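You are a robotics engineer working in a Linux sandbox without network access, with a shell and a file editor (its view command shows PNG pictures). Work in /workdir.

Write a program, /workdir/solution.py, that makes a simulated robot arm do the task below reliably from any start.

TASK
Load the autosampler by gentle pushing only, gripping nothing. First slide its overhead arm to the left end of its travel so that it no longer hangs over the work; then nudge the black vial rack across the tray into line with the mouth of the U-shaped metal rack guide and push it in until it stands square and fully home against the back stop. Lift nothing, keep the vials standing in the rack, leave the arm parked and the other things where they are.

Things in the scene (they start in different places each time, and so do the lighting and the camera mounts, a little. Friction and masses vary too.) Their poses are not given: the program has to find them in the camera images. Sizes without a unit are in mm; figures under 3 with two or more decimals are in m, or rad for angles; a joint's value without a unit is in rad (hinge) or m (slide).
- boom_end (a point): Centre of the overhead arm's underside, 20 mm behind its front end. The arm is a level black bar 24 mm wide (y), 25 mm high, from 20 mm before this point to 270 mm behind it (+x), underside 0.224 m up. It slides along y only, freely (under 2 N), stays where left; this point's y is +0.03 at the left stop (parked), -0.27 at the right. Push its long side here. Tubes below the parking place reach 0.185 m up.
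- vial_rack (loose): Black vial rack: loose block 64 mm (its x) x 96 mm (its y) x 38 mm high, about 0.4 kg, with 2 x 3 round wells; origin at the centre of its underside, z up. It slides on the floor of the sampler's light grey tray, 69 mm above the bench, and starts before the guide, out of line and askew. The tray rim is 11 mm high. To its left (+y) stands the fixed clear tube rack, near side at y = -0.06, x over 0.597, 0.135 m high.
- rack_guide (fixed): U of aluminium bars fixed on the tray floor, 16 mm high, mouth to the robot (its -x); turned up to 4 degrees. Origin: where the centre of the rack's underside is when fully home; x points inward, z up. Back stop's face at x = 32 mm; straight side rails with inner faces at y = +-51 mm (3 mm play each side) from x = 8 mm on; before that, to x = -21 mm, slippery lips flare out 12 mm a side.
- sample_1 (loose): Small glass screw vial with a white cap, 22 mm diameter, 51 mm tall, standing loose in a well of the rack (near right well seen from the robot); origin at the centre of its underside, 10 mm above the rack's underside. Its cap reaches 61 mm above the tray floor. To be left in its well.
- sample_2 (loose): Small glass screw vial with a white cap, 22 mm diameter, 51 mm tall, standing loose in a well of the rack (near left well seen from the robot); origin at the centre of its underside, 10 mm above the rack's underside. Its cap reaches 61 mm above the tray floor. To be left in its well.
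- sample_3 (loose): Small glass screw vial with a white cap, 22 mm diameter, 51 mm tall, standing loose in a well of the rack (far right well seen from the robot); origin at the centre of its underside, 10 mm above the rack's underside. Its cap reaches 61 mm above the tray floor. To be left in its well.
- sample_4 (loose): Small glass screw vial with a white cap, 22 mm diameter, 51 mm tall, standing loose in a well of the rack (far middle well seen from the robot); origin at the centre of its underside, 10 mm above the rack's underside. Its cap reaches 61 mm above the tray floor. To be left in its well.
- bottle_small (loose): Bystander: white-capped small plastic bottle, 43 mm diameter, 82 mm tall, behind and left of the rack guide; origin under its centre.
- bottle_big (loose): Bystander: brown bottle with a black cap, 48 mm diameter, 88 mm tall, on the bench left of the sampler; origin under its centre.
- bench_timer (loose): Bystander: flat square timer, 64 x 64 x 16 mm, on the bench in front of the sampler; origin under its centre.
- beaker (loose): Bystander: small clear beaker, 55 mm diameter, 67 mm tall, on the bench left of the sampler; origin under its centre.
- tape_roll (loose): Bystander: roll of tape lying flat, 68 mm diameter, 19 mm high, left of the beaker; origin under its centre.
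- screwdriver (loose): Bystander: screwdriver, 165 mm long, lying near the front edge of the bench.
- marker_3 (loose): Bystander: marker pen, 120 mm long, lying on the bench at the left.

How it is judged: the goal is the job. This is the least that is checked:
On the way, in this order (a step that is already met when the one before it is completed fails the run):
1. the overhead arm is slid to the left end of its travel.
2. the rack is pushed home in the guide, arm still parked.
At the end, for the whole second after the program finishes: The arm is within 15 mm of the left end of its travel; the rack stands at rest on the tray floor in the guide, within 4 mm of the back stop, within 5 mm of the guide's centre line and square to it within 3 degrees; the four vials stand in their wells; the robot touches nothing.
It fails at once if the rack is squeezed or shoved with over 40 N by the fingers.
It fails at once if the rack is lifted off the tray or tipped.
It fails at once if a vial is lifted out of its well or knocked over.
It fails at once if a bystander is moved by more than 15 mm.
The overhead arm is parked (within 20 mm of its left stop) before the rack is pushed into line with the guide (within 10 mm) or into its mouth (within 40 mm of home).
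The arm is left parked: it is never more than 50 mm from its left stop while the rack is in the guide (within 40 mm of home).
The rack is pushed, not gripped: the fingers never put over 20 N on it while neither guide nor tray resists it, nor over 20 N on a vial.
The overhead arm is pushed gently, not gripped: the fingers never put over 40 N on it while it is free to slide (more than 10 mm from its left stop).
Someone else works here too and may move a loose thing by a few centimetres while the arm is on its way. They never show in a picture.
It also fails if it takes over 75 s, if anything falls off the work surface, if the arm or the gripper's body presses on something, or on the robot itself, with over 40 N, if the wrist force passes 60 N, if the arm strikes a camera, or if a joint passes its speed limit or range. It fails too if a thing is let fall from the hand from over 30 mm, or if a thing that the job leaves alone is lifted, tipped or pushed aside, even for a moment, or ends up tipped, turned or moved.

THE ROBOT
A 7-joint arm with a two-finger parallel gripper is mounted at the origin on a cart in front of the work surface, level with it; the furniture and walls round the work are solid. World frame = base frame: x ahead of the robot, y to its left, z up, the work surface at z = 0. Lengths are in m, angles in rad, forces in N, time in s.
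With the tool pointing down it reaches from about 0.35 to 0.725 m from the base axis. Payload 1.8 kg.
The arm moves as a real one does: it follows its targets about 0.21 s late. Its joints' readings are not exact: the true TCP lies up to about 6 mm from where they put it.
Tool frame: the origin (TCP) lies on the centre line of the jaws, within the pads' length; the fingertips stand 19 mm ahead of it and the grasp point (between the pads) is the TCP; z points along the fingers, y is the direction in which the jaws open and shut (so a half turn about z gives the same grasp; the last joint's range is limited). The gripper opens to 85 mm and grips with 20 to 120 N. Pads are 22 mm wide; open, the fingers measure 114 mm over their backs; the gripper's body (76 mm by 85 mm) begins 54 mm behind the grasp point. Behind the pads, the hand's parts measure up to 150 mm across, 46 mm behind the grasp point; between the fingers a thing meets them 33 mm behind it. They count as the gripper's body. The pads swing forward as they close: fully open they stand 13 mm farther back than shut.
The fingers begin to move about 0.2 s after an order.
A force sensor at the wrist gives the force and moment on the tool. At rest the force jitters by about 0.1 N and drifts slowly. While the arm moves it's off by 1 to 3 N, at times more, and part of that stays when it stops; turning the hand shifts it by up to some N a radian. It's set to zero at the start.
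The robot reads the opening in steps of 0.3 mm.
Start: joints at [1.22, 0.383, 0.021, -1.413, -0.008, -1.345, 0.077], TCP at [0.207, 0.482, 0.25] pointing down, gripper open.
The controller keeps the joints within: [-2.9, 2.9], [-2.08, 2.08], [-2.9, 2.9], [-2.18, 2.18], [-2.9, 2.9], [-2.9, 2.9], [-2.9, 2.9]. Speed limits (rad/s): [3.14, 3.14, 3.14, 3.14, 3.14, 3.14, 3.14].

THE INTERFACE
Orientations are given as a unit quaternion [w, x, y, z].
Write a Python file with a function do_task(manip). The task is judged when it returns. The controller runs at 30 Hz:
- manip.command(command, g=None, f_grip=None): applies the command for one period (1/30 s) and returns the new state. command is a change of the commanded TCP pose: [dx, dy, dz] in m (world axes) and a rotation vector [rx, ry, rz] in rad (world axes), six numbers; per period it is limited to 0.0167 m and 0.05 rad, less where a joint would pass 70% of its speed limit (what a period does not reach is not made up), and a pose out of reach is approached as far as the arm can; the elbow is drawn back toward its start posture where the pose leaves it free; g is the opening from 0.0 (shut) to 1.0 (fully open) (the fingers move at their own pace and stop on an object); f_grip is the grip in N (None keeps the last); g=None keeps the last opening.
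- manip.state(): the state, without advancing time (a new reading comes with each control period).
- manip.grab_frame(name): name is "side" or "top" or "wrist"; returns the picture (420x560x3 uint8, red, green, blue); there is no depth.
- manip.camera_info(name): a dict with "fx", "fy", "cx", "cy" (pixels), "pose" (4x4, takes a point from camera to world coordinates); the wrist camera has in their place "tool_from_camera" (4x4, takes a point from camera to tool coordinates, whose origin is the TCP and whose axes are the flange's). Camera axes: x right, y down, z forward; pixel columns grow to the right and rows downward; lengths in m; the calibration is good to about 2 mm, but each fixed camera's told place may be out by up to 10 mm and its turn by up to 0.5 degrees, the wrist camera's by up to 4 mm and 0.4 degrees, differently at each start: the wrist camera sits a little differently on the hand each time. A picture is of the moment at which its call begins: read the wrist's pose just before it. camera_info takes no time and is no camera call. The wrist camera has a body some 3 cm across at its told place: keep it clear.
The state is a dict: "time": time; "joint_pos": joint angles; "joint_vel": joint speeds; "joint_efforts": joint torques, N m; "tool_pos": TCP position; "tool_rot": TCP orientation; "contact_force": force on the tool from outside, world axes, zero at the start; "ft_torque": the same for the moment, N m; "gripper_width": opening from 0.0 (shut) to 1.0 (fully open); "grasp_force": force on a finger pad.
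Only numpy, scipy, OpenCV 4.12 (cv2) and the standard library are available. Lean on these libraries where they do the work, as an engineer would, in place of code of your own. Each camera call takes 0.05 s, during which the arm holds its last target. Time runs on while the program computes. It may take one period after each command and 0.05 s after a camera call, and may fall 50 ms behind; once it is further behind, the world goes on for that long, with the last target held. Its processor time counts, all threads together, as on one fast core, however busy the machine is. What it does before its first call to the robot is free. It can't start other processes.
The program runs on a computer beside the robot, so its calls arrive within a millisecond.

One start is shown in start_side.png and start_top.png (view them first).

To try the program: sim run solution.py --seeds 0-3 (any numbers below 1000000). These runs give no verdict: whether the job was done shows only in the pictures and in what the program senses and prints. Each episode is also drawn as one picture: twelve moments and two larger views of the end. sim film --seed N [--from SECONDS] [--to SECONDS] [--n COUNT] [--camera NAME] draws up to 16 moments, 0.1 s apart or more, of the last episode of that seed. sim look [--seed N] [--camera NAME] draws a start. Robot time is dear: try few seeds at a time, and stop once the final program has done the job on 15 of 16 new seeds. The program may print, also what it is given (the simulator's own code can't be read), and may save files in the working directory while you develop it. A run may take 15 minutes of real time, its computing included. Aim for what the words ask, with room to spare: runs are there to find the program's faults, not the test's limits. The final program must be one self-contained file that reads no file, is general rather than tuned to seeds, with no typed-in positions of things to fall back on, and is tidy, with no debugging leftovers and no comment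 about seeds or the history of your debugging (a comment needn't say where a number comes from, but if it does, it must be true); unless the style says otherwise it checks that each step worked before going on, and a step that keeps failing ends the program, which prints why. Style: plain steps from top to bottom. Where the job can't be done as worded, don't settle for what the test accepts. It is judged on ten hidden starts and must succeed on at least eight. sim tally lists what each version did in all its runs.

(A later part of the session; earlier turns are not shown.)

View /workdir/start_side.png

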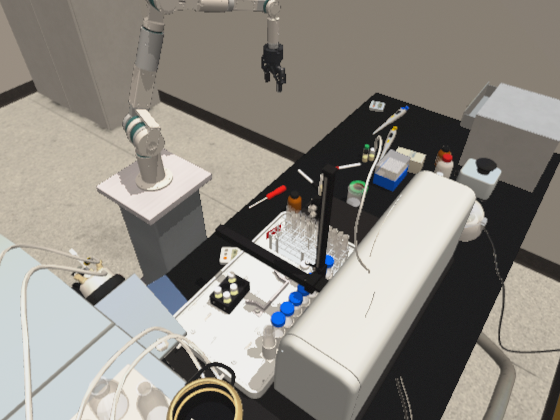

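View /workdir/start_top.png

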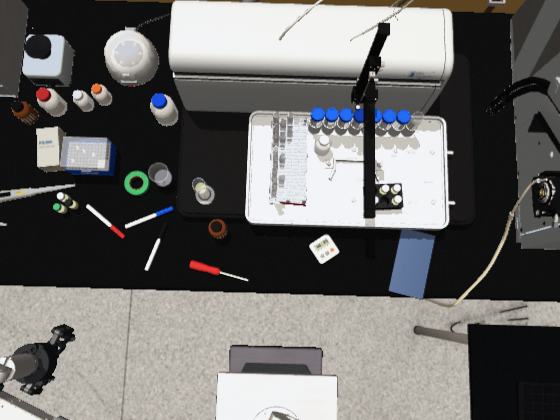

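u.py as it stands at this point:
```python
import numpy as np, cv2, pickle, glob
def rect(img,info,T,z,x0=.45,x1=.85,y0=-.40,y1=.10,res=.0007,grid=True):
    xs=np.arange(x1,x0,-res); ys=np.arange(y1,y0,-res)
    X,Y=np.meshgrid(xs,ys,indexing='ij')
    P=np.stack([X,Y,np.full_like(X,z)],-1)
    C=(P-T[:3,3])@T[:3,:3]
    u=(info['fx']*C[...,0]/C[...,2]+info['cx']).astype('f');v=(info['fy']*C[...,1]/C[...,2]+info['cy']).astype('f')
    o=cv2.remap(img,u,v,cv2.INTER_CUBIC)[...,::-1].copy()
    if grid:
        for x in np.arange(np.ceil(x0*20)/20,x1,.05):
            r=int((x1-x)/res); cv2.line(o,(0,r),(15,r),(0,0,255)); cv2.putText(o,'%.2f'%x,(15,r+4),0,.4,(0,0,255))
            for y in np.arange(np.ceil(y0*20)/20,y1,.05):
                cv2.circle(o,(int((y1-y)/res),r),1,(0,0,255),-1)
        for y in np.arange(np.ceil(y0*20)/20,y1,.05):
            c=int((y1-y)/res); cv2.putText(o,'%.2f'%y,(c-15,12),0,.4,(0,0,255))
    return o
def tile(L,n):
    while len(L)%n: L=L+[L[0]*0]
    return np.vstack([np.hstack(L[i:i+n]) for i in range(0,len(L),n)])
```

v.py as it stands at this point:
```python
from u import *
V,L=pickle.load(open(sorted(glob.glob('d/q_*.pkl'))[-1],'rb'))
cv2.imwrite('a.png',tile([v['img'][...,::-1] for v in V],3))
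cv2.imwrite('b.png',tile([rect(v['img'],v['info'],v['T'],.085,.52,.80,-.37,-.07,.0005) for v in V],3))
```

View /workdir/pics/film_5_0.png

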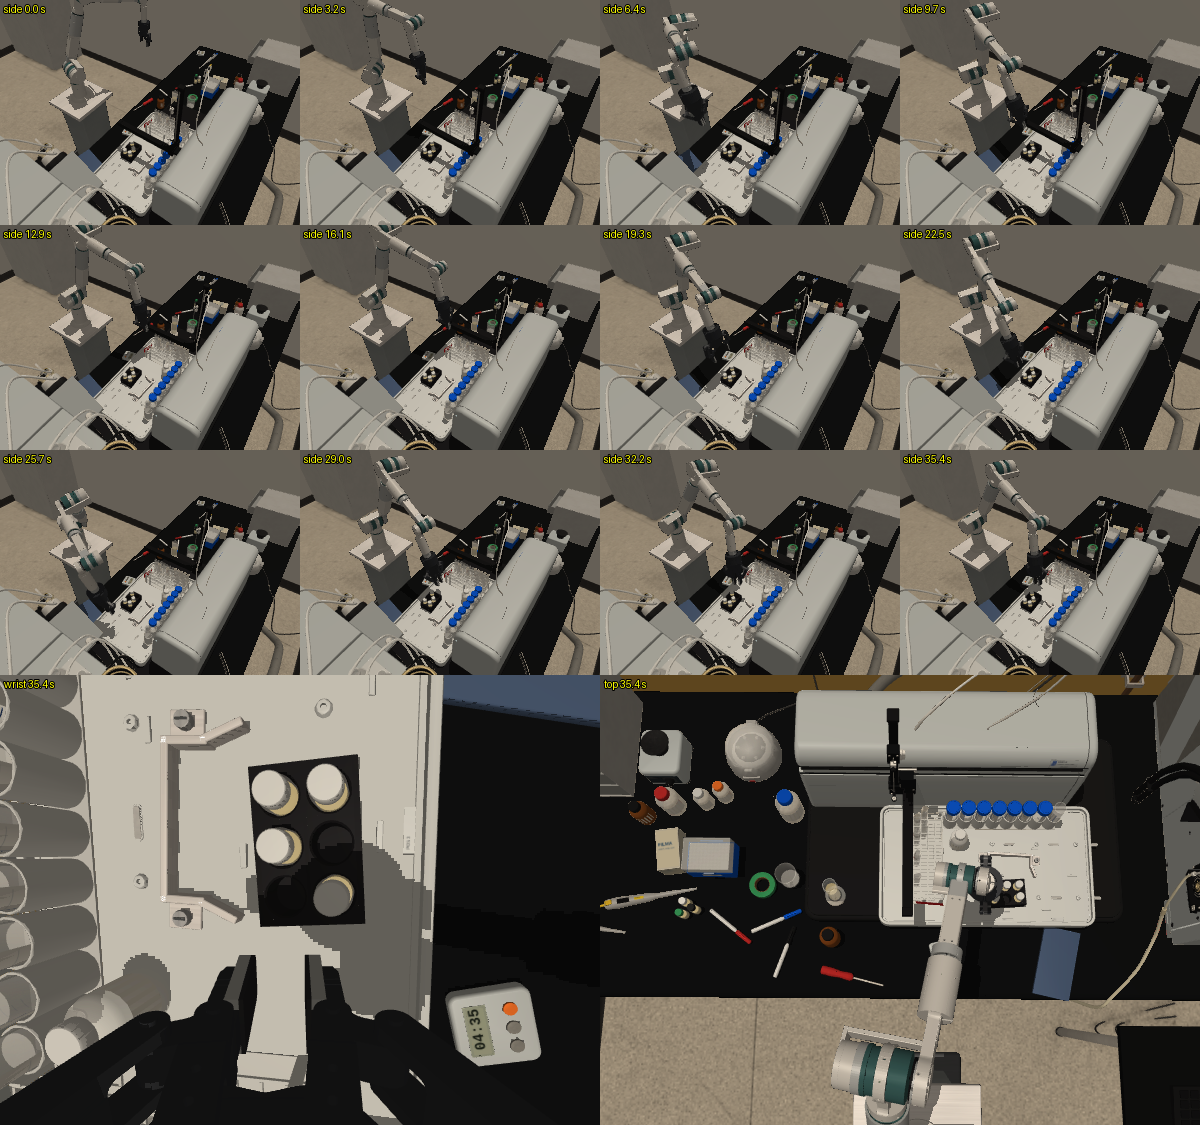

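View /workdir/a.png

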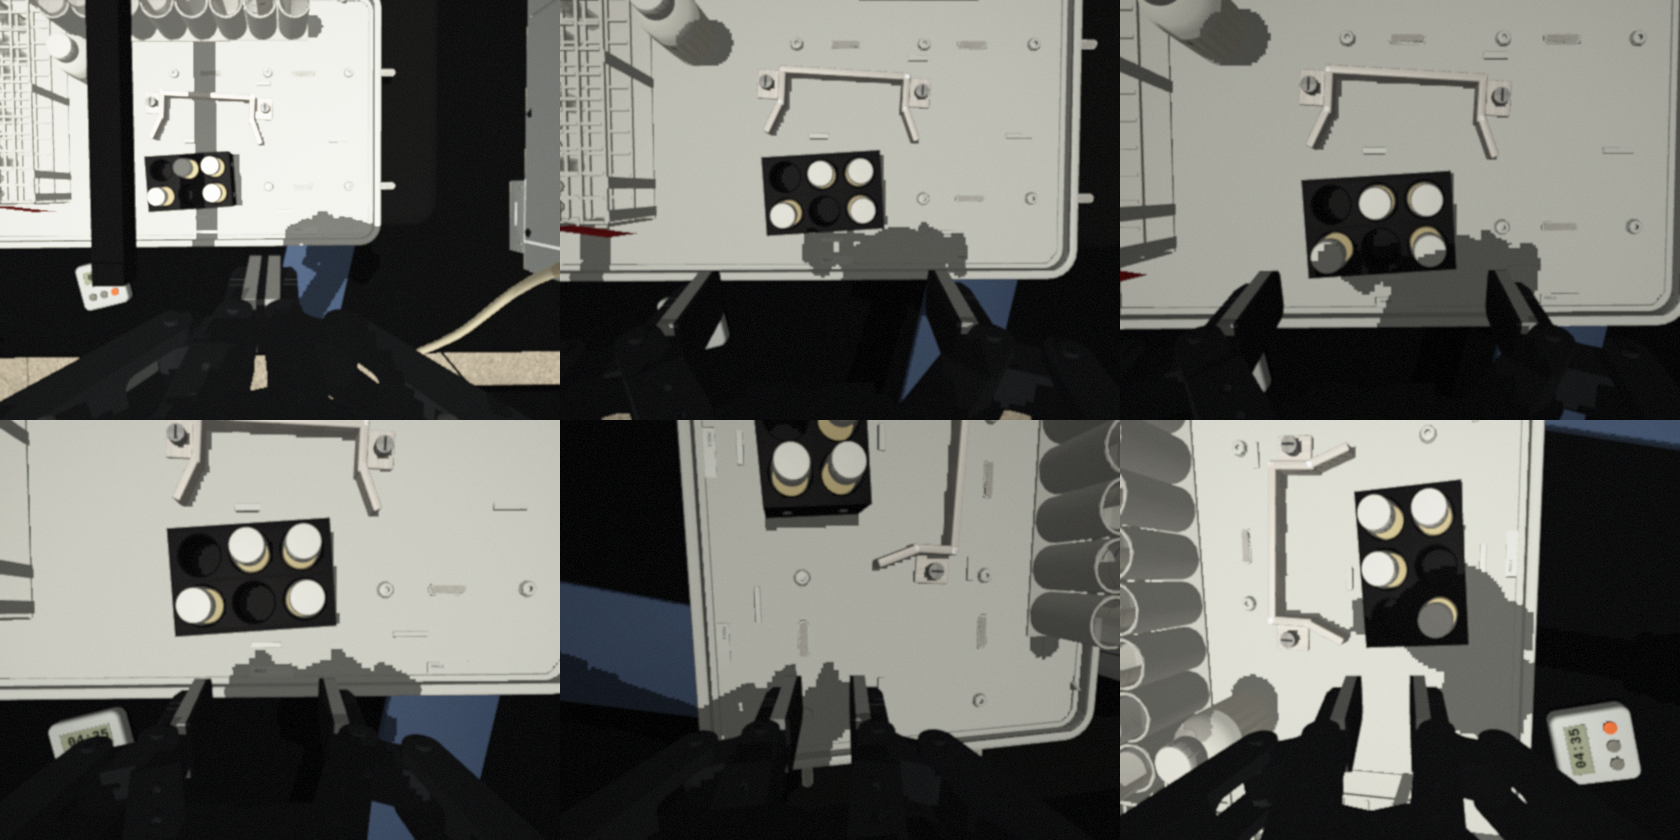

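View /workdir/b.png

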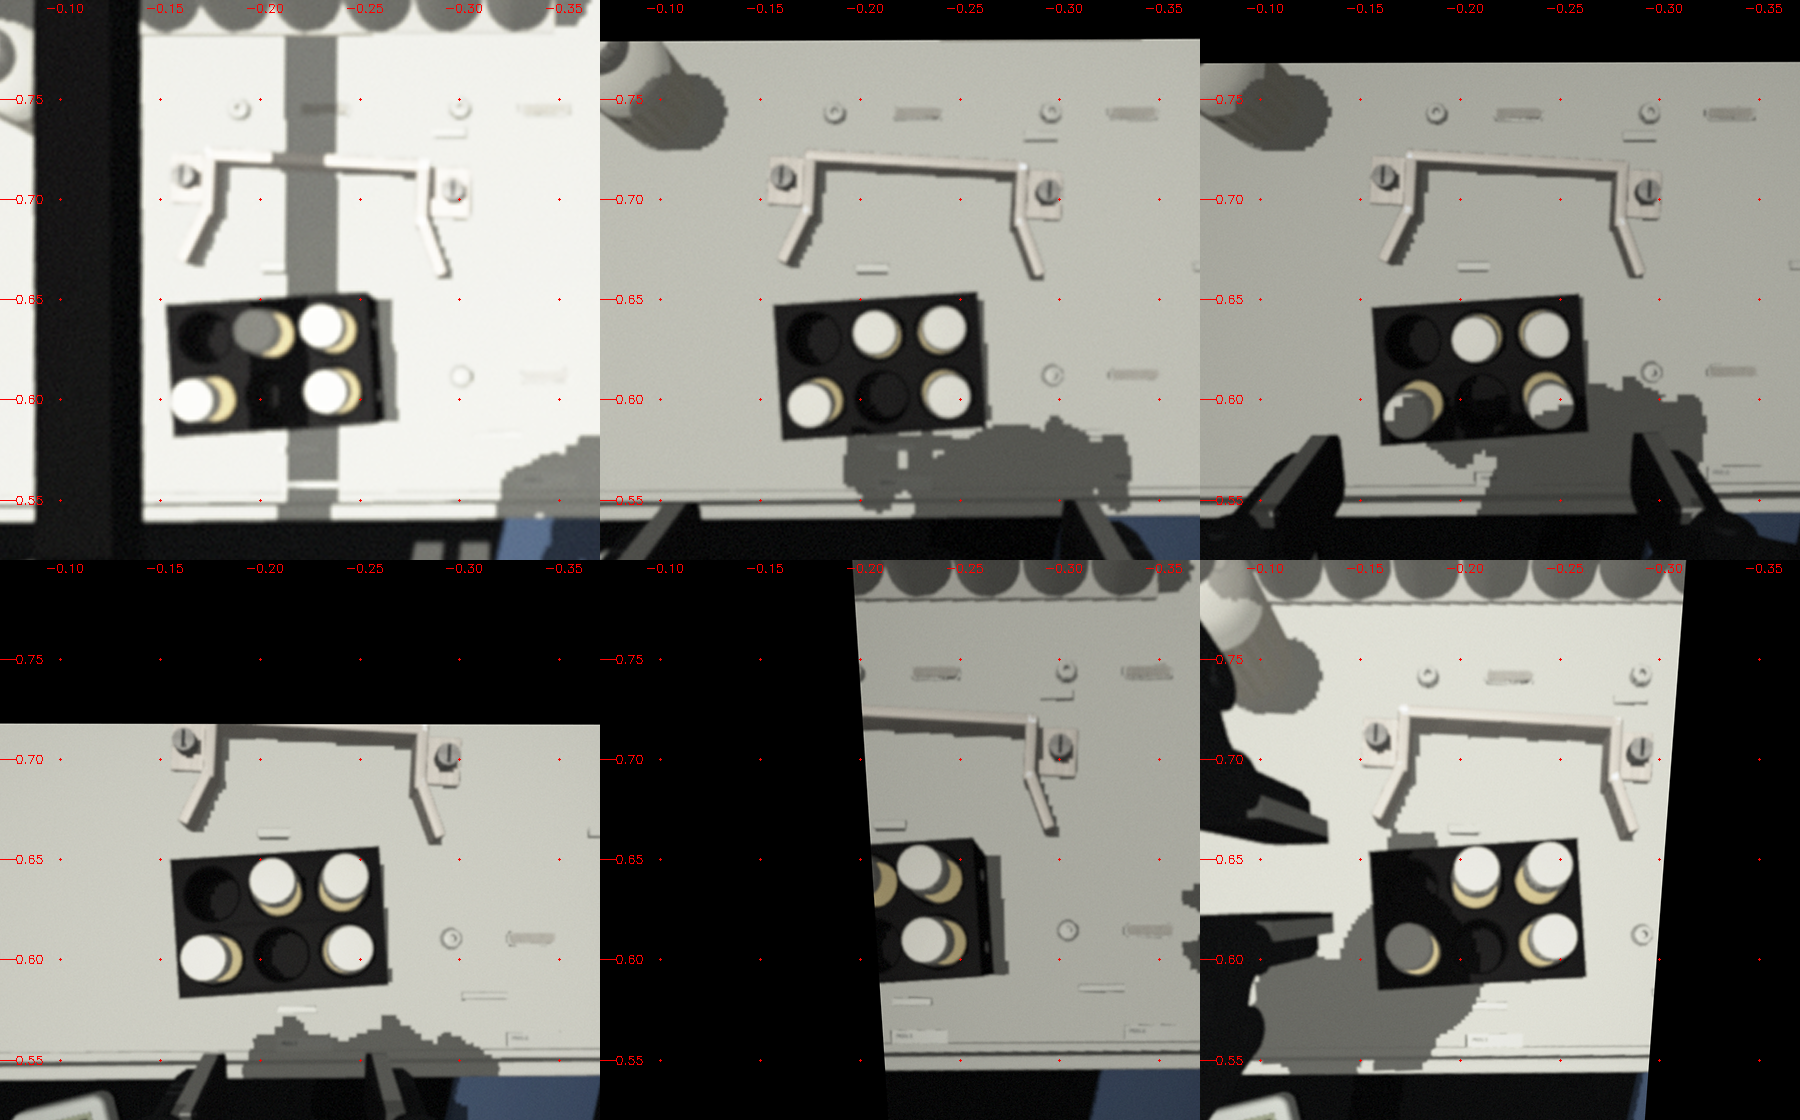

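```bash
cd /workdir; for s in $(seq 10 39); do sim look --seed $s --camera top; done | tail -3; ls pics | head -50; python3 -c "
import cv2,glob
print(cv2.imread(sorted(glob.glob('pics/look*'))[0]).shape)"
cat > v.py <<'E'
from u import *
V,L=pickle.load(open(sorted(glob.glob('d/q_*.pkl'))[-1],'rb'))
cv2.imwrite('b.png',tile([rect(v['img'],v['info'],v['T'],.085,.65,.74,-.31,-.145,.00015) for v in V[1:3]],1))
E
python3 v.py
```

View /workdir/b.png

```text
picture: /workdir/pics/look_28.png
picture: /workdir/pics/look_29.png
picture: /workdir/pics/look_30.png
film_5_0.png
look_1.png
look_10.png
look_11.png
look_12.png
look_13.png
look_14.png
look_15.png
look_16.png
look_17.png
look_18.png
look_19.png
look_2.png
look_20.png
look_21.png
look_22.png
look_23.png
look_24.png
look_25.png
look_26.png
look_27.png
look_28.png
look_29.png
look_3.png
look_30.png
look_4.png
look_5.png
look_6.png
look_7.png
look_8.png
look_9.png
(420, 560, 3)
```

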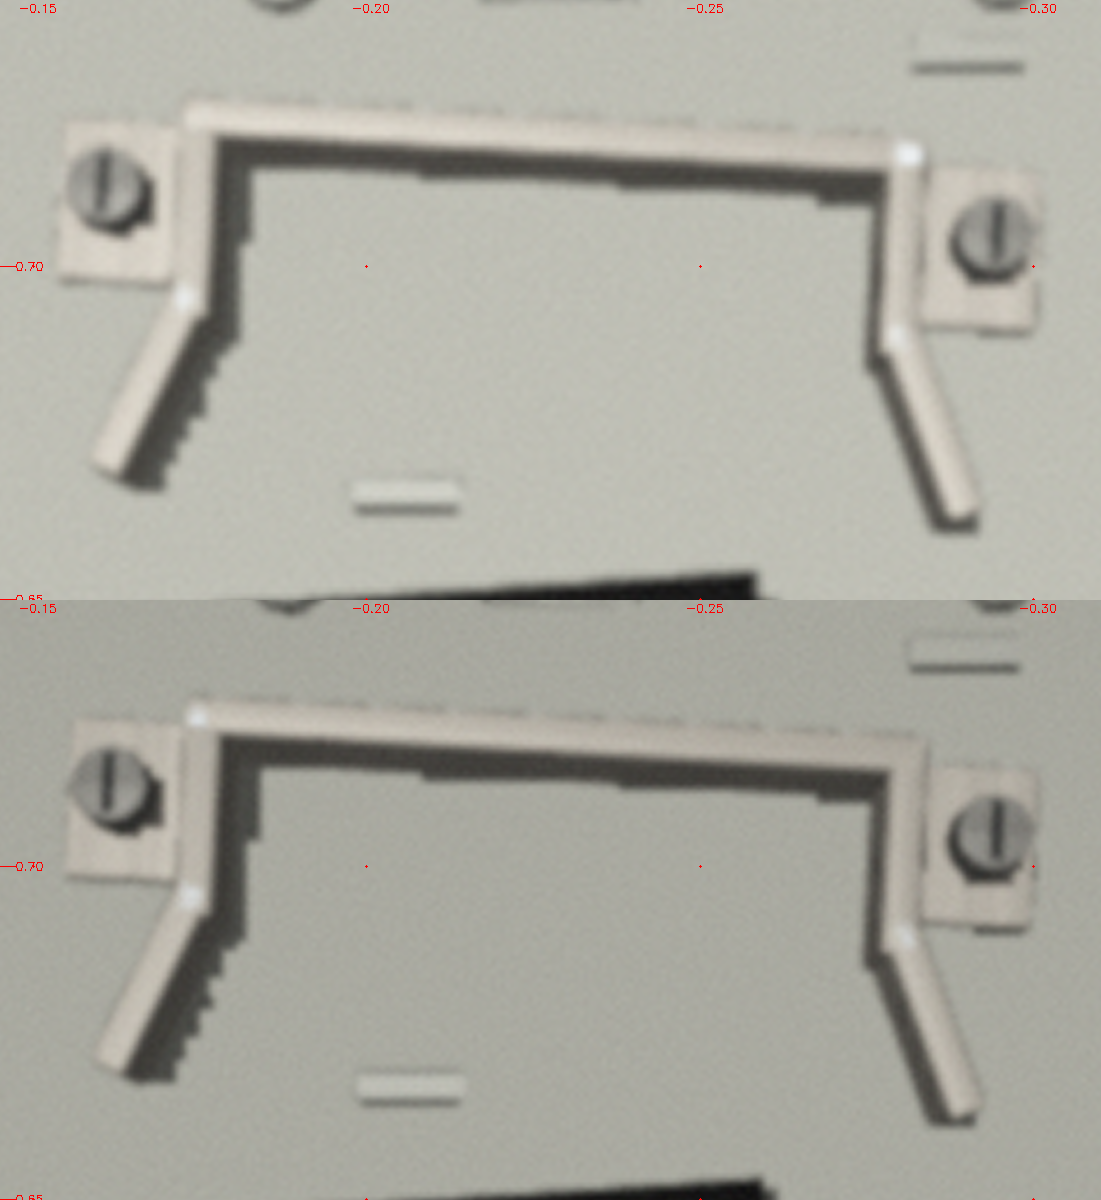

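```bash
cd /workdir; python3 -c "
from u import *
cv2.imwrite('a.png',tile([cv2.resize(cv2.imread('pics/look_%d.png'%i)[90:250,250:460],None,fx=1.5,fy=1.5,interpolation=cv2.INTER_CUBIC) for i in range(1,31)],6))"
```

View /workdir/a.png

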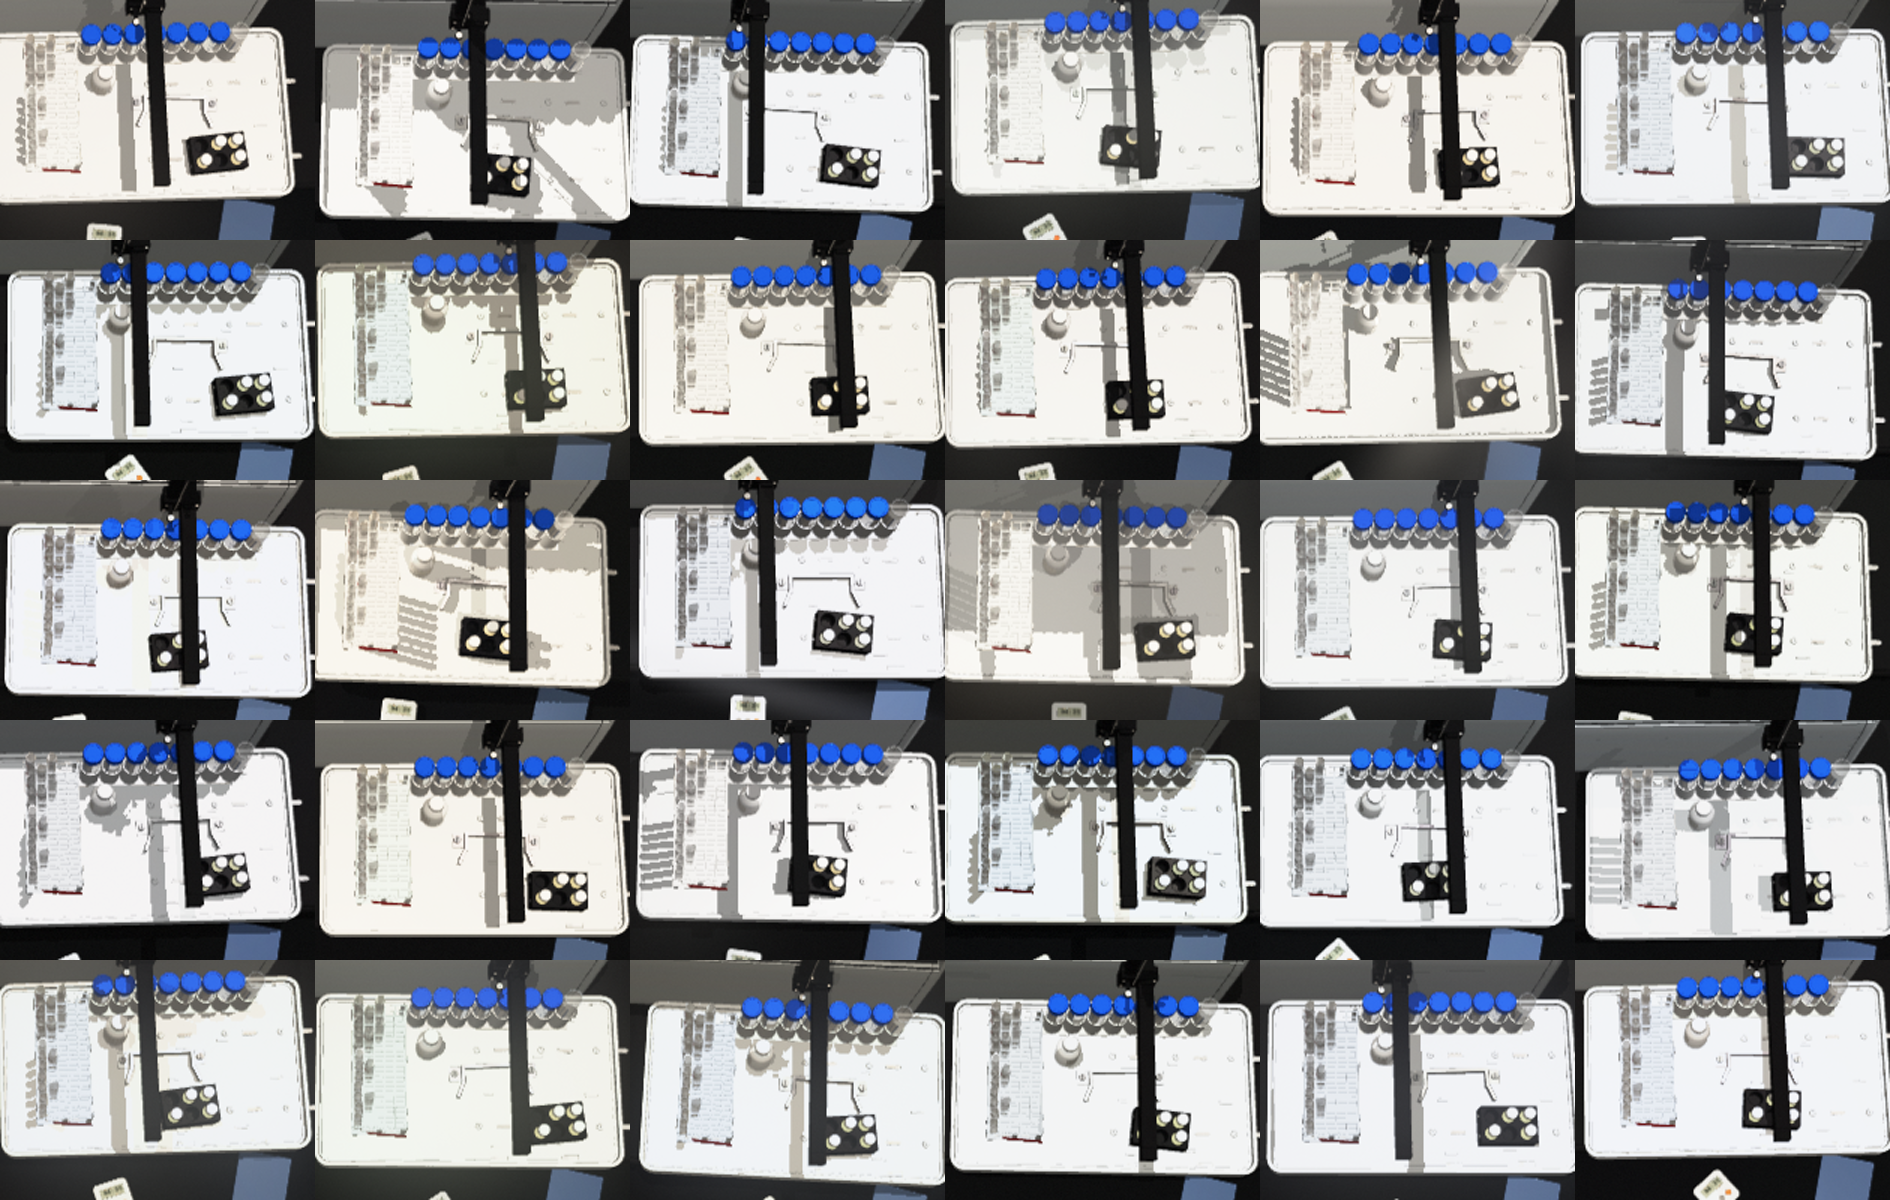

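```bash
cd /workdir; cat > solution.py <<'E'
"""Load the autosampler by pushing: park its overhead arm (the boom), nudge the vial rack
into line with the guide, then push it home. Lengths are in m, angles in rad, forces in N."""
from collections import namedtuple

import cv2
import numpy as np
from scipy.optimize import minimize
from scipy.spatial.transform import Rotation

DT = 1 / 30
UP = np.array([0.0, 0.0, 1.0])

# The sampler, from the task description.
BOOM_UNDERSIDE, BOOM_HEIGHT, BOOM_HALF_WIDTH = 0.224, 0.025, 0.012
BOOM_LEFT_STOP, BOOM_RIGHT_STOP = 0.03, -0.27
TRAY_FLOOR = 0.069
RACK_HALF_X, RACK_HALF_Y, RACK_HEIGHT = 0.032, 0.048, 0.038
VIAL_TOP = TRAY_FLOOR + 0.061
GUIDE_HEIGHT = 0.016
GUIDE_INNER_EDGE = [(-0.021, -0.063), (0.008, -0.051), (0.032, -0.051),
                    (0.032, 0.051), (0.008, 0.051), (-0.021, 0.063)]

# How the job is done.
PUSH_HEIGHT = TRAY_FLOOR + 0.021    # fingertips: above the tray rim, below the rack's top
HOVER_HEIGHT = VIAL_TOP + 0.028
SURVEY_HEIGHT = VIAL_TOP + 0.080
STANDOFF = 0.012                    # gap to the rack while the fingers come down
CLEAR_OF_LIPS = -0.066              # rack centre along the guide's x while it crosses the tray
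IN_LINE = 0.006                     # sideways error that the push home can steer out
STOP_FORCE = 6.0                    # more than this means something fixed is in the way
TIME_LIMIT = 75.0

# A way to hold the hand. Tilt puts the fingertips ahead of the knuckles, clear of the vials;
# lean brings the wrist toward the robot, for reach.
Stance = namedtuple("Stance", "tilt lean opening")
BOOM_STANCE = Stance(np.radians(15), 0.0, 0.0)
FRONT_STANCE = Stance(np.radians(15), 0.0, 0.6)
SIDE_STANCE = Stance(np.radians(7), np.radians(14), 0.33)

Pose = namedtuple("Pose", "xy yaw")     # of a thing on the tray


class StepFailed(Exception):
    pass


def turn(xy, angle):
    c, s = np.cos(angle), np.sin(angle)
    return np.asarray(xy) @ np.array([[c, s], [-s, c]])


def to_world(frame, xy):
    return frame.xy + turn(xy, frame.yaw)


def to_frame(frame, xy):
    return turn(xy - frame.xy, -frame.yaw)


# ---------------------------------------------------------------- moving

def hand_rotation(stance, yaw=0.0, facing=0.0):
    """Hand pointing down, its camera side turned by `facing` from a frame at `yaw`."""
    return Rotation.from_euler("ZYZ", [yaw, -stance.lean, facing]) * \
        Rotation.from_euler("YX", [-stance.tilt, np.pi])


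def tcp_for_tips(xy, z, rotation, stance):
    """The TCP that puts the middle of the fingertips' leading edges at (xy, z)."""
    ahead = 0.019 - 0.013 * stance.opening ** 2.5
    return np.r_[xy, z] - rotation.apply([0.011, 0.0, ahead])


class Arm:
    """The arm is springy and sticks a little, so moves are trimmed from its measured pose."""

    def __init__(self, manip):
        self.manip = manip
        self.target, self.target_rotation = self.pose()

    def pose(self):
        state = self.manip.state()
        return np.array(state["tool_pos"]), Rotation.from_quat(np.roll(state["tool_rot"], -1))

    def force(self):
        return np.array(self.manip.state()["contact_force"])

    def time_left(self):
        return TIME_LIMIT - self.manip.state()["time"]

    def error(self):
        position, rotation = self.pose()
        return np.r_[self.target - position, (self.target_rotation * rotation.inv()).as_rotvec()]

    def move(self, position, rotation=None, speed=0.25, opening=None, guarded=False):
        """Go in a straight line. A guarded move stops and returns False if it meets something."""
        rotation = self.target_rotation if rotation is None else rotation
        way = np.r_[position - self.target, (rotation * self.target_rotation.inv()).as_rotvec()]
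        duration = 0.3 + max(np.linalg.norm(way[:3]) / speed, np.linalg.norm(way[3:]) / 0.9)
        progress = (1 - np.cos(np.linspace(0, np.pi, round(duration / DT) + 1))) / 2
        unloaded = self.force()
        self.target_rotation = rotation
        for share in np.r_[np.diff(progress), np.zeros(8)]:
            self.manip.command(way * share, opening)
            self.target = self.target + way[:3] * share
            if guarded and np.linalg.norm(self.force() - unloaded) > STOP_FORCE:
                return False
        return True

    def settle(self):
        for _ in range(25):
            error = self.error()
            if np.linalg.norm(error[:3]) < 0.0015 and np.linalg.norm(error[3:]) < 0.01:
                break
            self.manip.command(2.0 * DT * error)
        if np.linalg.norm(self.error()[:3]) > 0.008:
            raise StepFailed(f"the hand cannot reach {np.round(self.target, 3)}")

    def push(self, end, speed, end_speed):
        """Push along the line to `end`, slowing to `end_speed`. True if something stopped it."""
        direction = (end - self.target) / np.linalg.norm(end - self.target)
        unloaded = self.force()
        while True:
            error = self.error()
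            lag = error[:3] @ direction
            remaining = (end - self.pose()[0]) @ direction
            if (unloaded - self.force()) @ direction > STOP_FORCE or lag > 0.03 + 0.3 * speed:
                return True
            if remaining < 0.25 * end_speed:
                return False
            advance = direction * DT * np.clip(1.5 * remaining, end_speed, speed)
            error[:3] -= lag * direction
            self.manip.command(np.r_[advance, 0, 0, 0] + 1.5 * DT * error)
            self.target = self.target + advance


# ---------------------------------------------------------------- seeing

class View:
    """One picture, which can be read at points given in the world."""

    def __init__(self, arm, camera):
        self.info = arm.manip.camera_info(camera)
        if camera == "wrist":
            position, rotation = arm.pose()
            mount = np.array(self.info["tool_from_camera"])
            self.axes = rotation.as_matrix() @ mount[:3, :3]
            self.eye = position + rotation.apply(mount[:3, 3])
        else:
            pose = np.array(self.info["pose"])
            self.axes, self.eye = pose[:3, :3], pose[:3, 3]
        picture = arm.manip.grab_frame(camera).astype(np.float32)
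        self.grey = cv2.GaussianBlur(cv2.cvtColor(picture, cv2.COLOR_RGB2GRAY), (0, 0), 0.6)

    def brightness(self, x, y, z):
        """Grey levels at a 2-D array of world points; NaN outside the picture."""
        dx, dy, dz = x - self.eye[0], y - self.eye[1], z - self.eye[2]
        right, down, depth = (a[0] * dx + a[1] * dy + a[2] * dz for a in self.axes.T)
        u = self.info["fx"] * right / depth + self.info["cx"]
        v = self.info["fy"] * down / depth + self.info["cy"]
        return cv2.remap(self.grey, u.astype(np.float32), v.astype(np.float32),
                         cv2.INTER_LINEAR, borderValue=np.nan)


def find_boom(view):
    """(x of the front end, y) of the boom: a long dark bar with light tray on both sides."""
    xs = np.arange(0.40, 0.80, 0.002)
    ys = np.arange(BOOM_RIGHT_STOP - 0.03, BOOM_LEFT_STOP + 0.03, 0.001)
    x, y = np.meshgrid(xs, ys, indexing="ij")
    z = BOOM_UNDERSIDE + BOOM_HEIGHT / 2
    bar = np.max([view.brightness(x, y + d, z) for d in (-0.009, 0.0, 0.009)], axis=0)
    beside = np.min([view.brightness(x, y + d, z) for d in (-0.019, 0.019)], axis=0)
    contrast = np.nan_to_num((beside - bar) / (beside + bar + 20)).clip(0)
    column = contrast.sum(axis=0).argmax()
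    rows = np.flatnonzero(contrast[:, column] > 0.3)
    if len(rows) < 30:
        raise StepFailed("the overhead arm is not to be seen")
    dark, light = np.median(bar[rows, column]), np.median(beside[rows, column])
    middle = rows[len(rows) // 2]
    before_end = np.flatnonzero(bar[:middle, column] > dark + 0.25 * (light - dark))
    if len(before_end) == 0:
        raise StepFailed("the overhead arm's front end is not to be seen")
    return xs[before_end[-1]], ys[column]


class Outline:
    """The edges of a thing on the tray, dark on the inner side and light on the outer.

    Corners run anticlockwise. An edge lies at `z_facing` where its outer side faces the
    camera and at `z_top` elsewhere."""

    def __init__(self, name, corners, z_top, z_facing, max_yaw, step, full_contrast):
        self.name, self.z_top, self.z_facing = name, z_top, z_facing
        self.max_yaw, self.step, self.full_contrast = max_yaw, step, full_contrast
        points, normals = [], []
        for a, b in zip(np.array(corners[:-1]), np.array(corners[1:])):
            length = np.linalg.norm(b - a)
            for along in np.arange(0.003, length - 0.002, 0.002):
                points.append(a + (b - a) * along / length)
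                normals.append(turn((b - a) / length, -np.pi / 2))
        self.points, self.normals = np.array(points), np.array(normals)

    def match(self, view, centres, yaw, rise, gap, stride=1):
        """For each centre, how well the picture shows the outline there: 1 is perfect."""
        px, py = turn(self.points[::stride], yaw).T
        nx, ny = turn(self.normals[::stride], yaw).T
        x, y = centres[:, :1] + px, centres[:, 1:] + py
        facing = (view.eye[0] - x) * nx + (view.eye[1] - y) * ny > 0
        z = np.where(facing, self.z_facing, self.z_top) + rise
        outer = view.brightness(x + gap * nx, y + gap * ny, z)
        inner = view.brightness(x - gap * nx, y - gap * ny, z)
        contrast = np.nan_to_num((outer - inner) / (outer + inner + 20))
        return np.tanh(contrast / self.full_contrast).mean(axis=1)

    def search(self, view, near, span):
        """The best pose on a grid within `span` (x, y) of `near`."""
        axes = [np.arange(c - s, c + s, self.step) for c, s in zip(near, span)]
        centres = np.stack(np.meshgrid(*axes), axis=-1).reshape(-1, 2)
        yaws = np.arange(-self.max_yaw, self.max_yaw + 1e-6, self.step / 0.06)
        scores = np.array([self.match(view, centres, yaw, 0.0, self.step, 5) for yaw in yaws])
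        i, j = np.unravel_index(scores.argmax(), scores.shape)
        return Pose(centres[j], yaws[i])

    def find(self, view, near, span):
        """Search, then refine. The height is fitted too, as the camera's own is a little out."""
        pose = self.search(view, near, span)
        fit = np.r_[pose.xy, pose.yaw, 0.0]
        pixel = (view.eye[2] - self.z_top) / view.info["fx"]
        for gap in (max(self.step, 2 * pixel), pixel):
            simplex = fit + np.vstack([np.zeros(4), np.diag([1, 1, 20, 3]) * gap])
            result = minimize(
                lambda p: (p[3] / 0.06) ** 2 - self.match(view, p[None, :2], p[2], p[3], gap)[0],
                fit, method="Nelder-Mead",
                options={"initial_simplex": simplex, "xatol": 2e-4, "fatol": 1e-3})
            fit = result.x
        if -result.fun < 0.3:
            raise StepFailed(f"the {self.name} is not to be seen")
        return Pose(fit[:2], fit[2])


RACK = Outline("rack", np.array([(-1, -1), (1, -1), (1, 1), (-1, 1), (-1, -1)])
               * (RACK_HALF_X, RACK_HALF_Y), TRAY_FLOOR + RACK_HEIGHT, TRAY_FLOOR,
               max_yaw=0.4, step=0.004, full_contrast=0.4)
GUIDE = Outline("guide", GUIDE_INNER_EDGE, TRAY_FLOOR + GUIDE_HEIGHT, TRAY_FLOOR + GUIDE_HEIGHT,
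                max_yaw=0.075, step=0.0015, full_contrast=0.15)


def look_from_above(arm, xy):
    """A wrist picture of the tray, with the point `xy` near its middle."""
    rotation = hand_rotation(FRONT_STANCE)
    arm.move(tcp_for_tips(xy - (0.035, 0.0), SURVEY_HEIGHT, rotation, FRONT_STANCE), rotation,
             opening=FRONT_STANCE.opening)
    return View(arm, "wrist")


def look_into_guide(arm, guide):
    """A wrist picture from before the guide's mouth, where all its inner faces show."""
    return look_from_above(arm, to_world(guide, (CLEAR_OF_LIPS, 0.0)))


# ---------------------------------------------------------------- the steps

def park_boom(arm):
    """Slide the boom to its left stop with the side of the shut fingers."""
    rotation = hand_rotation(BOOM_STANCE)
    front, y = find_boom(View(arm, "top"))

    def beside_boom(boom_y, z=BOOM_UNDERSIDE + 0.004):
        tips = (front + 0.04, boom_y - BOOM_HALF_WIDTH - 0.011)
        return tcp_for_tips(tips, z, rotation, BOOM_STANCE)

    above = BOOM_UNDERSIDE + BOOM_HEIGHT + 0.05
    arm.move(arm.target + 0.07 * UP, opening=BOOM_STANCE.opening)
    for _ in range(2):
        arm.move(beside_boom(y - 0.04, above), rotation)
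        if arm.move(beside_boom(y - 0.04), speed=0.10, guarded=True):
            arm.settle()
            stopped = arm.push(beside_boom(BOOM_LEFT_STOP - 0.012), 0.07, 0.02) or \
                arm.push(beside_boom(BOOM_LEFT_STOP + 0.015), 0.02, 0.02)
            short = (beside_boom(BOOM_LEFT_STOP) - arm.pose()[0])[1]
            arm.move(beside_boom(BOOM_LEFT_STOP - short - 0.07))
            if stopped and short < 0.010:
                return front
        arm.move(np.r_[arm.target[:2], above + 0.02])
        front, y = find_boom(View(arm, "top"))
    raise StepFailed("the overhead arm does not reach its left stop")


def check_boom_parked(arm):
    if find_boom(View(arm, "top"))[1] < BOOM_LEFT_STOP - 0.025:
        raise StepFailed("the overhead arm is not parked")


def lower_beside_rack(arm, rack, face, guide, stance):
    """Bring the fingertips down before the middle of a face (a point in the rack's frame).

    Returns the TCP at which they touch it, or None if the rack is no longer where it was."""
    inward = -np.array(face) / np.linalg.norm(face)
    rotation = hand_rotation(stance, guide.yaw, np.arctan2(inward[1], inward[0]))
    back = np.r_[turn(-STANDOFF * inward, guide.yaw), 0.0]
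    hover = tcp_for_tips(to_world(rack, face), HOVER_HEIGHT, rotation, stance) + back
    arm.move(hover, rotation, opening=stance.opening)
    seen = RACK.find(View(arm, "wrist"), rack.xy, (0.05, 0.05))
    if np.linalg.norm(seen.xy - rack.xy) > 0.010 or abs(seen.yaw - rack.yaw) > 0.05:
        return None
    touch = tcp_for_tips(to_world(seen, face), PUSH_HEIGHT, rotation, stance)
    if not arm.move(touch + back, speed=0.07, guarded=True):
        arm.move(hover)
        return None
    arm.settle()
    return touch


def leave_rack(arm, push_direction):
    """Back away from the rack, then rise above the vials."""
    position = arm.pose()[0]
    arm.move(position - STANDOFF * np.r_[push_direction, 0.0], speed=0.05)
    arm.move(arm.target + (HOVER_HEIGHT - PUSH_HEIGHT) * UP)


def nudge_into_line(arm, rack, guide):
    """Push the rack sideways onto the guide's centre line; two fingertips keep it square."""
    side = np.sign(to_frame(guide, rack.xy)[1])
    face = (0.0, side * RACK_HALF_Y)
    x, y = to_frame(guide, to_world(rack, face))
    across = side * RACK_HALF_Y - y
    away_from_lips = np.clip(CLEAR_OF_LIPS - x, -0.15 * abs(across), 0.0)
    touch = lower_beside_rack(arm, rack, face, guide, SIDE_STANCE)
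    if touch is not None:
        arm.push(touch + np.r_[turn((away_from_lips, across), guide.yaw), 0.0], 0.035, 0.008)
        leave_rack(arm, turn((0.0, -side), guide.yaw))


def push_home(arm, rack, guide):
    """Push the rack onto the centre line at the guide's mouth and on until the back stop holds."""
    face = (-RACK_HALF_X, 0.0)
    x, y = to_frame(guide, to_world(rack, face))
    touch = lower_beside_rack(arm, rack, face, guide, FRONT_STANCE)
    if touch is None:
        return
    home = touch + np.r_[turn((-RACK_HALF_X - x, -y), guide.yaw), 0.0]
    inward = np.r_[turn((1.0, 0.0), guide.yaw), 0.0]
    stopped = False
    if x < -RACK_HALF_X - 0.04:
        stopped = arm.push(home - 0.03 * inward, 0.025, 0.02)
    if not stopped:
        arm.push(home + 0.012 * inward, 0.015, 0.015)
    leave_rack(arm, inward[:2])


def load_sampler(arm):
    # 1. Park the overhead arm.
    boom_front = park_boom(arm)

    # 2. Find the rack roughly from above, then the guide beyond it with the wrist camera.
    rack = RACK.search(View(arm, "top"), (boom_front + 0.10, BOOM_RIGHT_STOP), (0.08, 0.16))
    guide = GUIDE.search(look_from_above(arm, rack.xy), rack.xy + (0.07, 0.04), (0.05, 0.11))
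    view = look_into_guide(arm, guide)
    guide = GUIDE.find(view, guide.xy, (0.03, 0.03))
    check_boom_parked(arm)

    # 3. Nudge the rack into line, then push it home, looking again after every push.
    for pushes_left in range(6, -1, -1):
        rack = RACK.find(view, guide.xy - (0.05, 0.03), (0.07, 0.13))
        depth, offset = to_frame(guide, rack.xy)
        skew = rack.yaw - guide.yaw
        report = (f"the rack is {-depth * 1000:.1f} mm from home, {offset * 1000:.1f} mm off line "
                  f"and {np.degrees(skew):.1f} degrees askew")
        print(report)
        if depth > -0.0025 and abs(offset) < 0.0045 and abs(skew) < np.radians(2):
            break
        if pushes_left == 0 or arm.time_left() < 15:
            raise StepFailed(report)
        if abs(offset) > IN_LINE and depth < -0.05:
            nudge_into_line(arm, rack, guide)
        else:
            push_home(arm, rack, guide)
        view = look_into_guide(arm, guide)

    # 4. The hand is clear; the overhead arm must still be parked.
    check_boom_parked(arm)


def do_task(manip):
    try:
        load_sampler(Arm(manip))
        print("Done: the overhead arm is parked and the rack is home.")
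    except StepFailed as reason:
        print(f"Stopped: {reason}.")
E
cat > wrap.txt <<'E'

import pickle as _pk, time as _t
class _P:
    def __init__(s,m): s.m=m; s.L=[]; s.V=[]; s.E=[]
    def command(s,c,g=None,f_grip=None):
        r=s.m.command(c,g,f_grip); s.L.append((np.array(c),r)); return r
    def state(s): return s.m.state()
    def camera_info(s,n): return s.m.camera_info(n)
    def grab_frame(s,n):
        st=s.m.state(); im=s.m.grab_frame(n); s.V.append(dict(cam=n,st=st,img=im,info=s.m.camera_info(n),fits=[])); return im
_do=do_task
def do_task(m):
    P=_P(m)
    global minimize
    _min=minimize; last={}
    def mm(*a,**k):
        r=_min(*a,**k); last['r']=r; return r
    minimize=mm
    f0=Outline.find
    def f(self,view,near,span):
        try: return f0(self,view,near,span)
        finally:
            r=last['r']; P.V[-1]['fits'].append((self.name,r.x,-r.fun,near,span))
            print('  t=%.1f'%m.state()['time'],self.name,np.round(r.x*[1000,1000,57.3,1000],1),'score %.2f'%-r.fun)
    Outline.find=f
    p0=Arm.push
    def p(self,end,*a):
        n=len(P.L); f=self.force(); r=p0(self,end,*a)
        F=np.array([s['contact_force'] for c,s in P.L[n:]]+[f])-f
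        print('  t=%.1f push'%m.state()['time'],r,'at',np.round(self.pose()[0]*1000,1),'end',np.round(end*1000,1),'F',np.round(F.min(0),1),np.round(F.max(0),1),'q4 %.2f'%m.state()['joint_pos'][3])
        return r
    Arm.push=p
    try: _do(P)
    finally:
        name='d/r_%d.pkl'%(_t.time()*1000); print(name); _pk.dump((P.V,P.L),open(name,'wb'))
E
cat > go.sh <<'E'
cat solution.py wrap.txt > dev.py; sim run dev.py --seeds $1
E
cat > tb.py <<'E'
from u import *
import solution as S
class M:
    def __init__(s,v): s.v=v
    def state(s): return s.v['st']
    def camera_info(s,n): return s.v['info']
    def grab_frame(s,n): return s.v['img']
def mk(v): return S.View(S.Arm(M(v)),v['cam'])
def draw(im,view,O,fit,col):
    P=fit[:2]+S.turn(O.points,fit[2]); N=S.turn(O.normals,fit[2])
    z=np.where(((view.eye[:2]-P)*N).sum(1)>0,O.z_facing,O.z_top)+fit[3]
    C=(np.c_[P,z]-view.eye)@view.axes; i=view.info
    for c in C: cv2.circle(im,(int(round(i['fx']*c[0]/c[2]+i['cx'])),int(round(i['fy']*c[1]/c[2]+i['cy']))),0,col,-1)
def sheet(files,out,n=4):
    L=[]
    for f in files:
        V,_=pickle.load(open(f,'rb'))
        for v in V:
            if v['cam']!='wrist' or not v['fits']: continue
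            im=v['img'][...,::-1].copy()
            for name,fit,sc,*_ in v['fits']: draw(im,mk(v),S.RACK if name=='rack' else S.GUIDE,fit,(0,0,255) if name=='rack' else (0,160,0))
            cv2.putText(im,f[-9:-4]+' %.1f'%v['st']['time'],(5,330),0,.5,(0,255,255))
            L.append(im[:340,60:500])
    cv2.imwrite(out,tile(L,n))
if __name__=='__main__':
    import sys; sheet(sorted(glob.glob('d/r_*.pkl'))[-int(sys.argv[1]):],'a.png',5)
E
cat > t0.py <<'E'
from tb import *
import time
from scipy.spatial.transform import Rotation as R
V,L=pickle.load(open(sorted(glob.glob('d/q_*.pkl'))[-1],'rb'))
for v in V:
    st=dict(tool_pos=v['tool'][:3,3],tool_rot=np.roll(R.from_matrix(v['tool'][:3,:3]).as_quat(),1))
    w=mk(dict(cam='wrist',st=st,img=v['img'],info=v['info']))
    for O,n,s in((S.RACK,(.64,-.25),(.07,.13)),(S.GUIDE,(.69,-.2),(.05,.11))):
        t=time.process_time()
        try: p=O.find(w,n,s); print(v['name'],O.name,p.xy.round(4),round(p.yaw*57.3,1),round(time.process_time()-t,2))
        except S.StepFailed as e: print(v['name'],e)
    t=mk(dict(cam='top',st=st,img=v['top'],info=v['top_i'])); print(S.find_boom(t),S.RACK.search(t,(.64,-.27),(.08,.16)))
for f in sorted(glob.glob('d/p_*.pkl')):
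    o=pickle.load(open(f,'rb')); print(S.find_boom(mk(dict(cam='top',st=o['s'],img=o['top'],info=o['top_i']))))
for i in range(1,31):
    print(np.round(S.find_boom(mk(dict(cam='top',st=o['s'],img=cv2.imread('pics/look_%d.png'%i)[...,::-1],info=o['top_i']))),3),end='')
E
python3 t0.py
```

```text
over rack [ 0.6177 -0.2076] 3.7 0.08
over guide [ 0.6857 -0.2266] -3.2 0.15
(np.float64(0.5420000000000001), np.float64(-0.19399999999999995)) Pose(xy=array([ 0.624, -0.218]), yaw=np.float64(0.06666666666666654))
hi rack [ 0.6174 -0.2107] 3.9 0.06
hi guide [ 0.6856 -0.2262] -3.1 0.14
(np.float64(0.5460000000000002), np.float64(0.029000000000000248)) Pose(xy=array([ 0.624, -0.214]), yaw=np.float64(0.06666666666666654))
mid rack [ 0.6172 -0.2111] 3.6 0.07
mid guide [ 0.686  -0.2265] -3.1 0.14
(np.float64(0.5460000000000002), np.float64(0.029000000000000248)) Pose(xy=array([ 0.628, -0.218]), yaw=np.float64(0.1333333333333332))
low rack [ 0.6176 -0.211 ] 3.7 0.1
low guide [ 0.6853 -0.2264] -2.7 0.15
(np.float64(0.5460000000000002), np.float64(0.029000000000000248)) Pose(xy=array([ 0.628, -0.218]), yaw=np.float64(0.06666666666666654))
right rack [ 0.6219 -0.2129] 3.5 0.08
right guide [ 0.6897 -0.2382] -3.2 0.15
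(np.float64(0.5460000000000002), np.float64(0.029000000000000248)) Pose(xy=array([ 0.624, -0.218]), yaw=np.float64(0.06666666666666654))
left rack [ 0.6208 -0.2082] 3.8 0.07
left guide [ 0.6889 -0.2236] -3.0 0.14
(np.float64(0.5460000000000002), np.float64(0.029000000000000248)) Pose(xy=array([ 0.624, -0.218]), yaw=np.float64(0.06666666666666654))
(np.float64(0.5480000000000002), np.float64(-0.1469999999999999))
(np.float64(0.5420000000000001), np.float64(-0.19399999999999995))
(np.float64(0.5340000000000001), np.float64(-0.19499999999999995))
(np.float64(0.5420000000000001), np.float64(-0.242))
[ 0.542 -0.157][ 0.514 -0.164][ 0.576 -0.106][ 0.552 -0.222][ 0.518 -0.206][ 0.536 -0.227][ 0.542 -0.129][ 0.548 -0.249][ 0.538 -0.246][ 0.534 -0.21 ][ 0.572 -0.194][ 0.532 -0.13 ][ 0.514 -0.205][ 0.566 -0.228][ 0.546 -0.124][ 0.564 -0.169][ 0.53  -0.237][ 0.552 -0.203][ 0.538 -0.207][ 0.516 -0.219][ 0.554 -0.176][ 0.538 -0.193][ 0.53  -0.215][ 0.512 -0.253][ 0.548 -0.143][ 0.528 -0.23 ][ 0.6   -0.205][ 0.52  -0.225][ 0.52  -0.131][ 0.548 -0.229]
```

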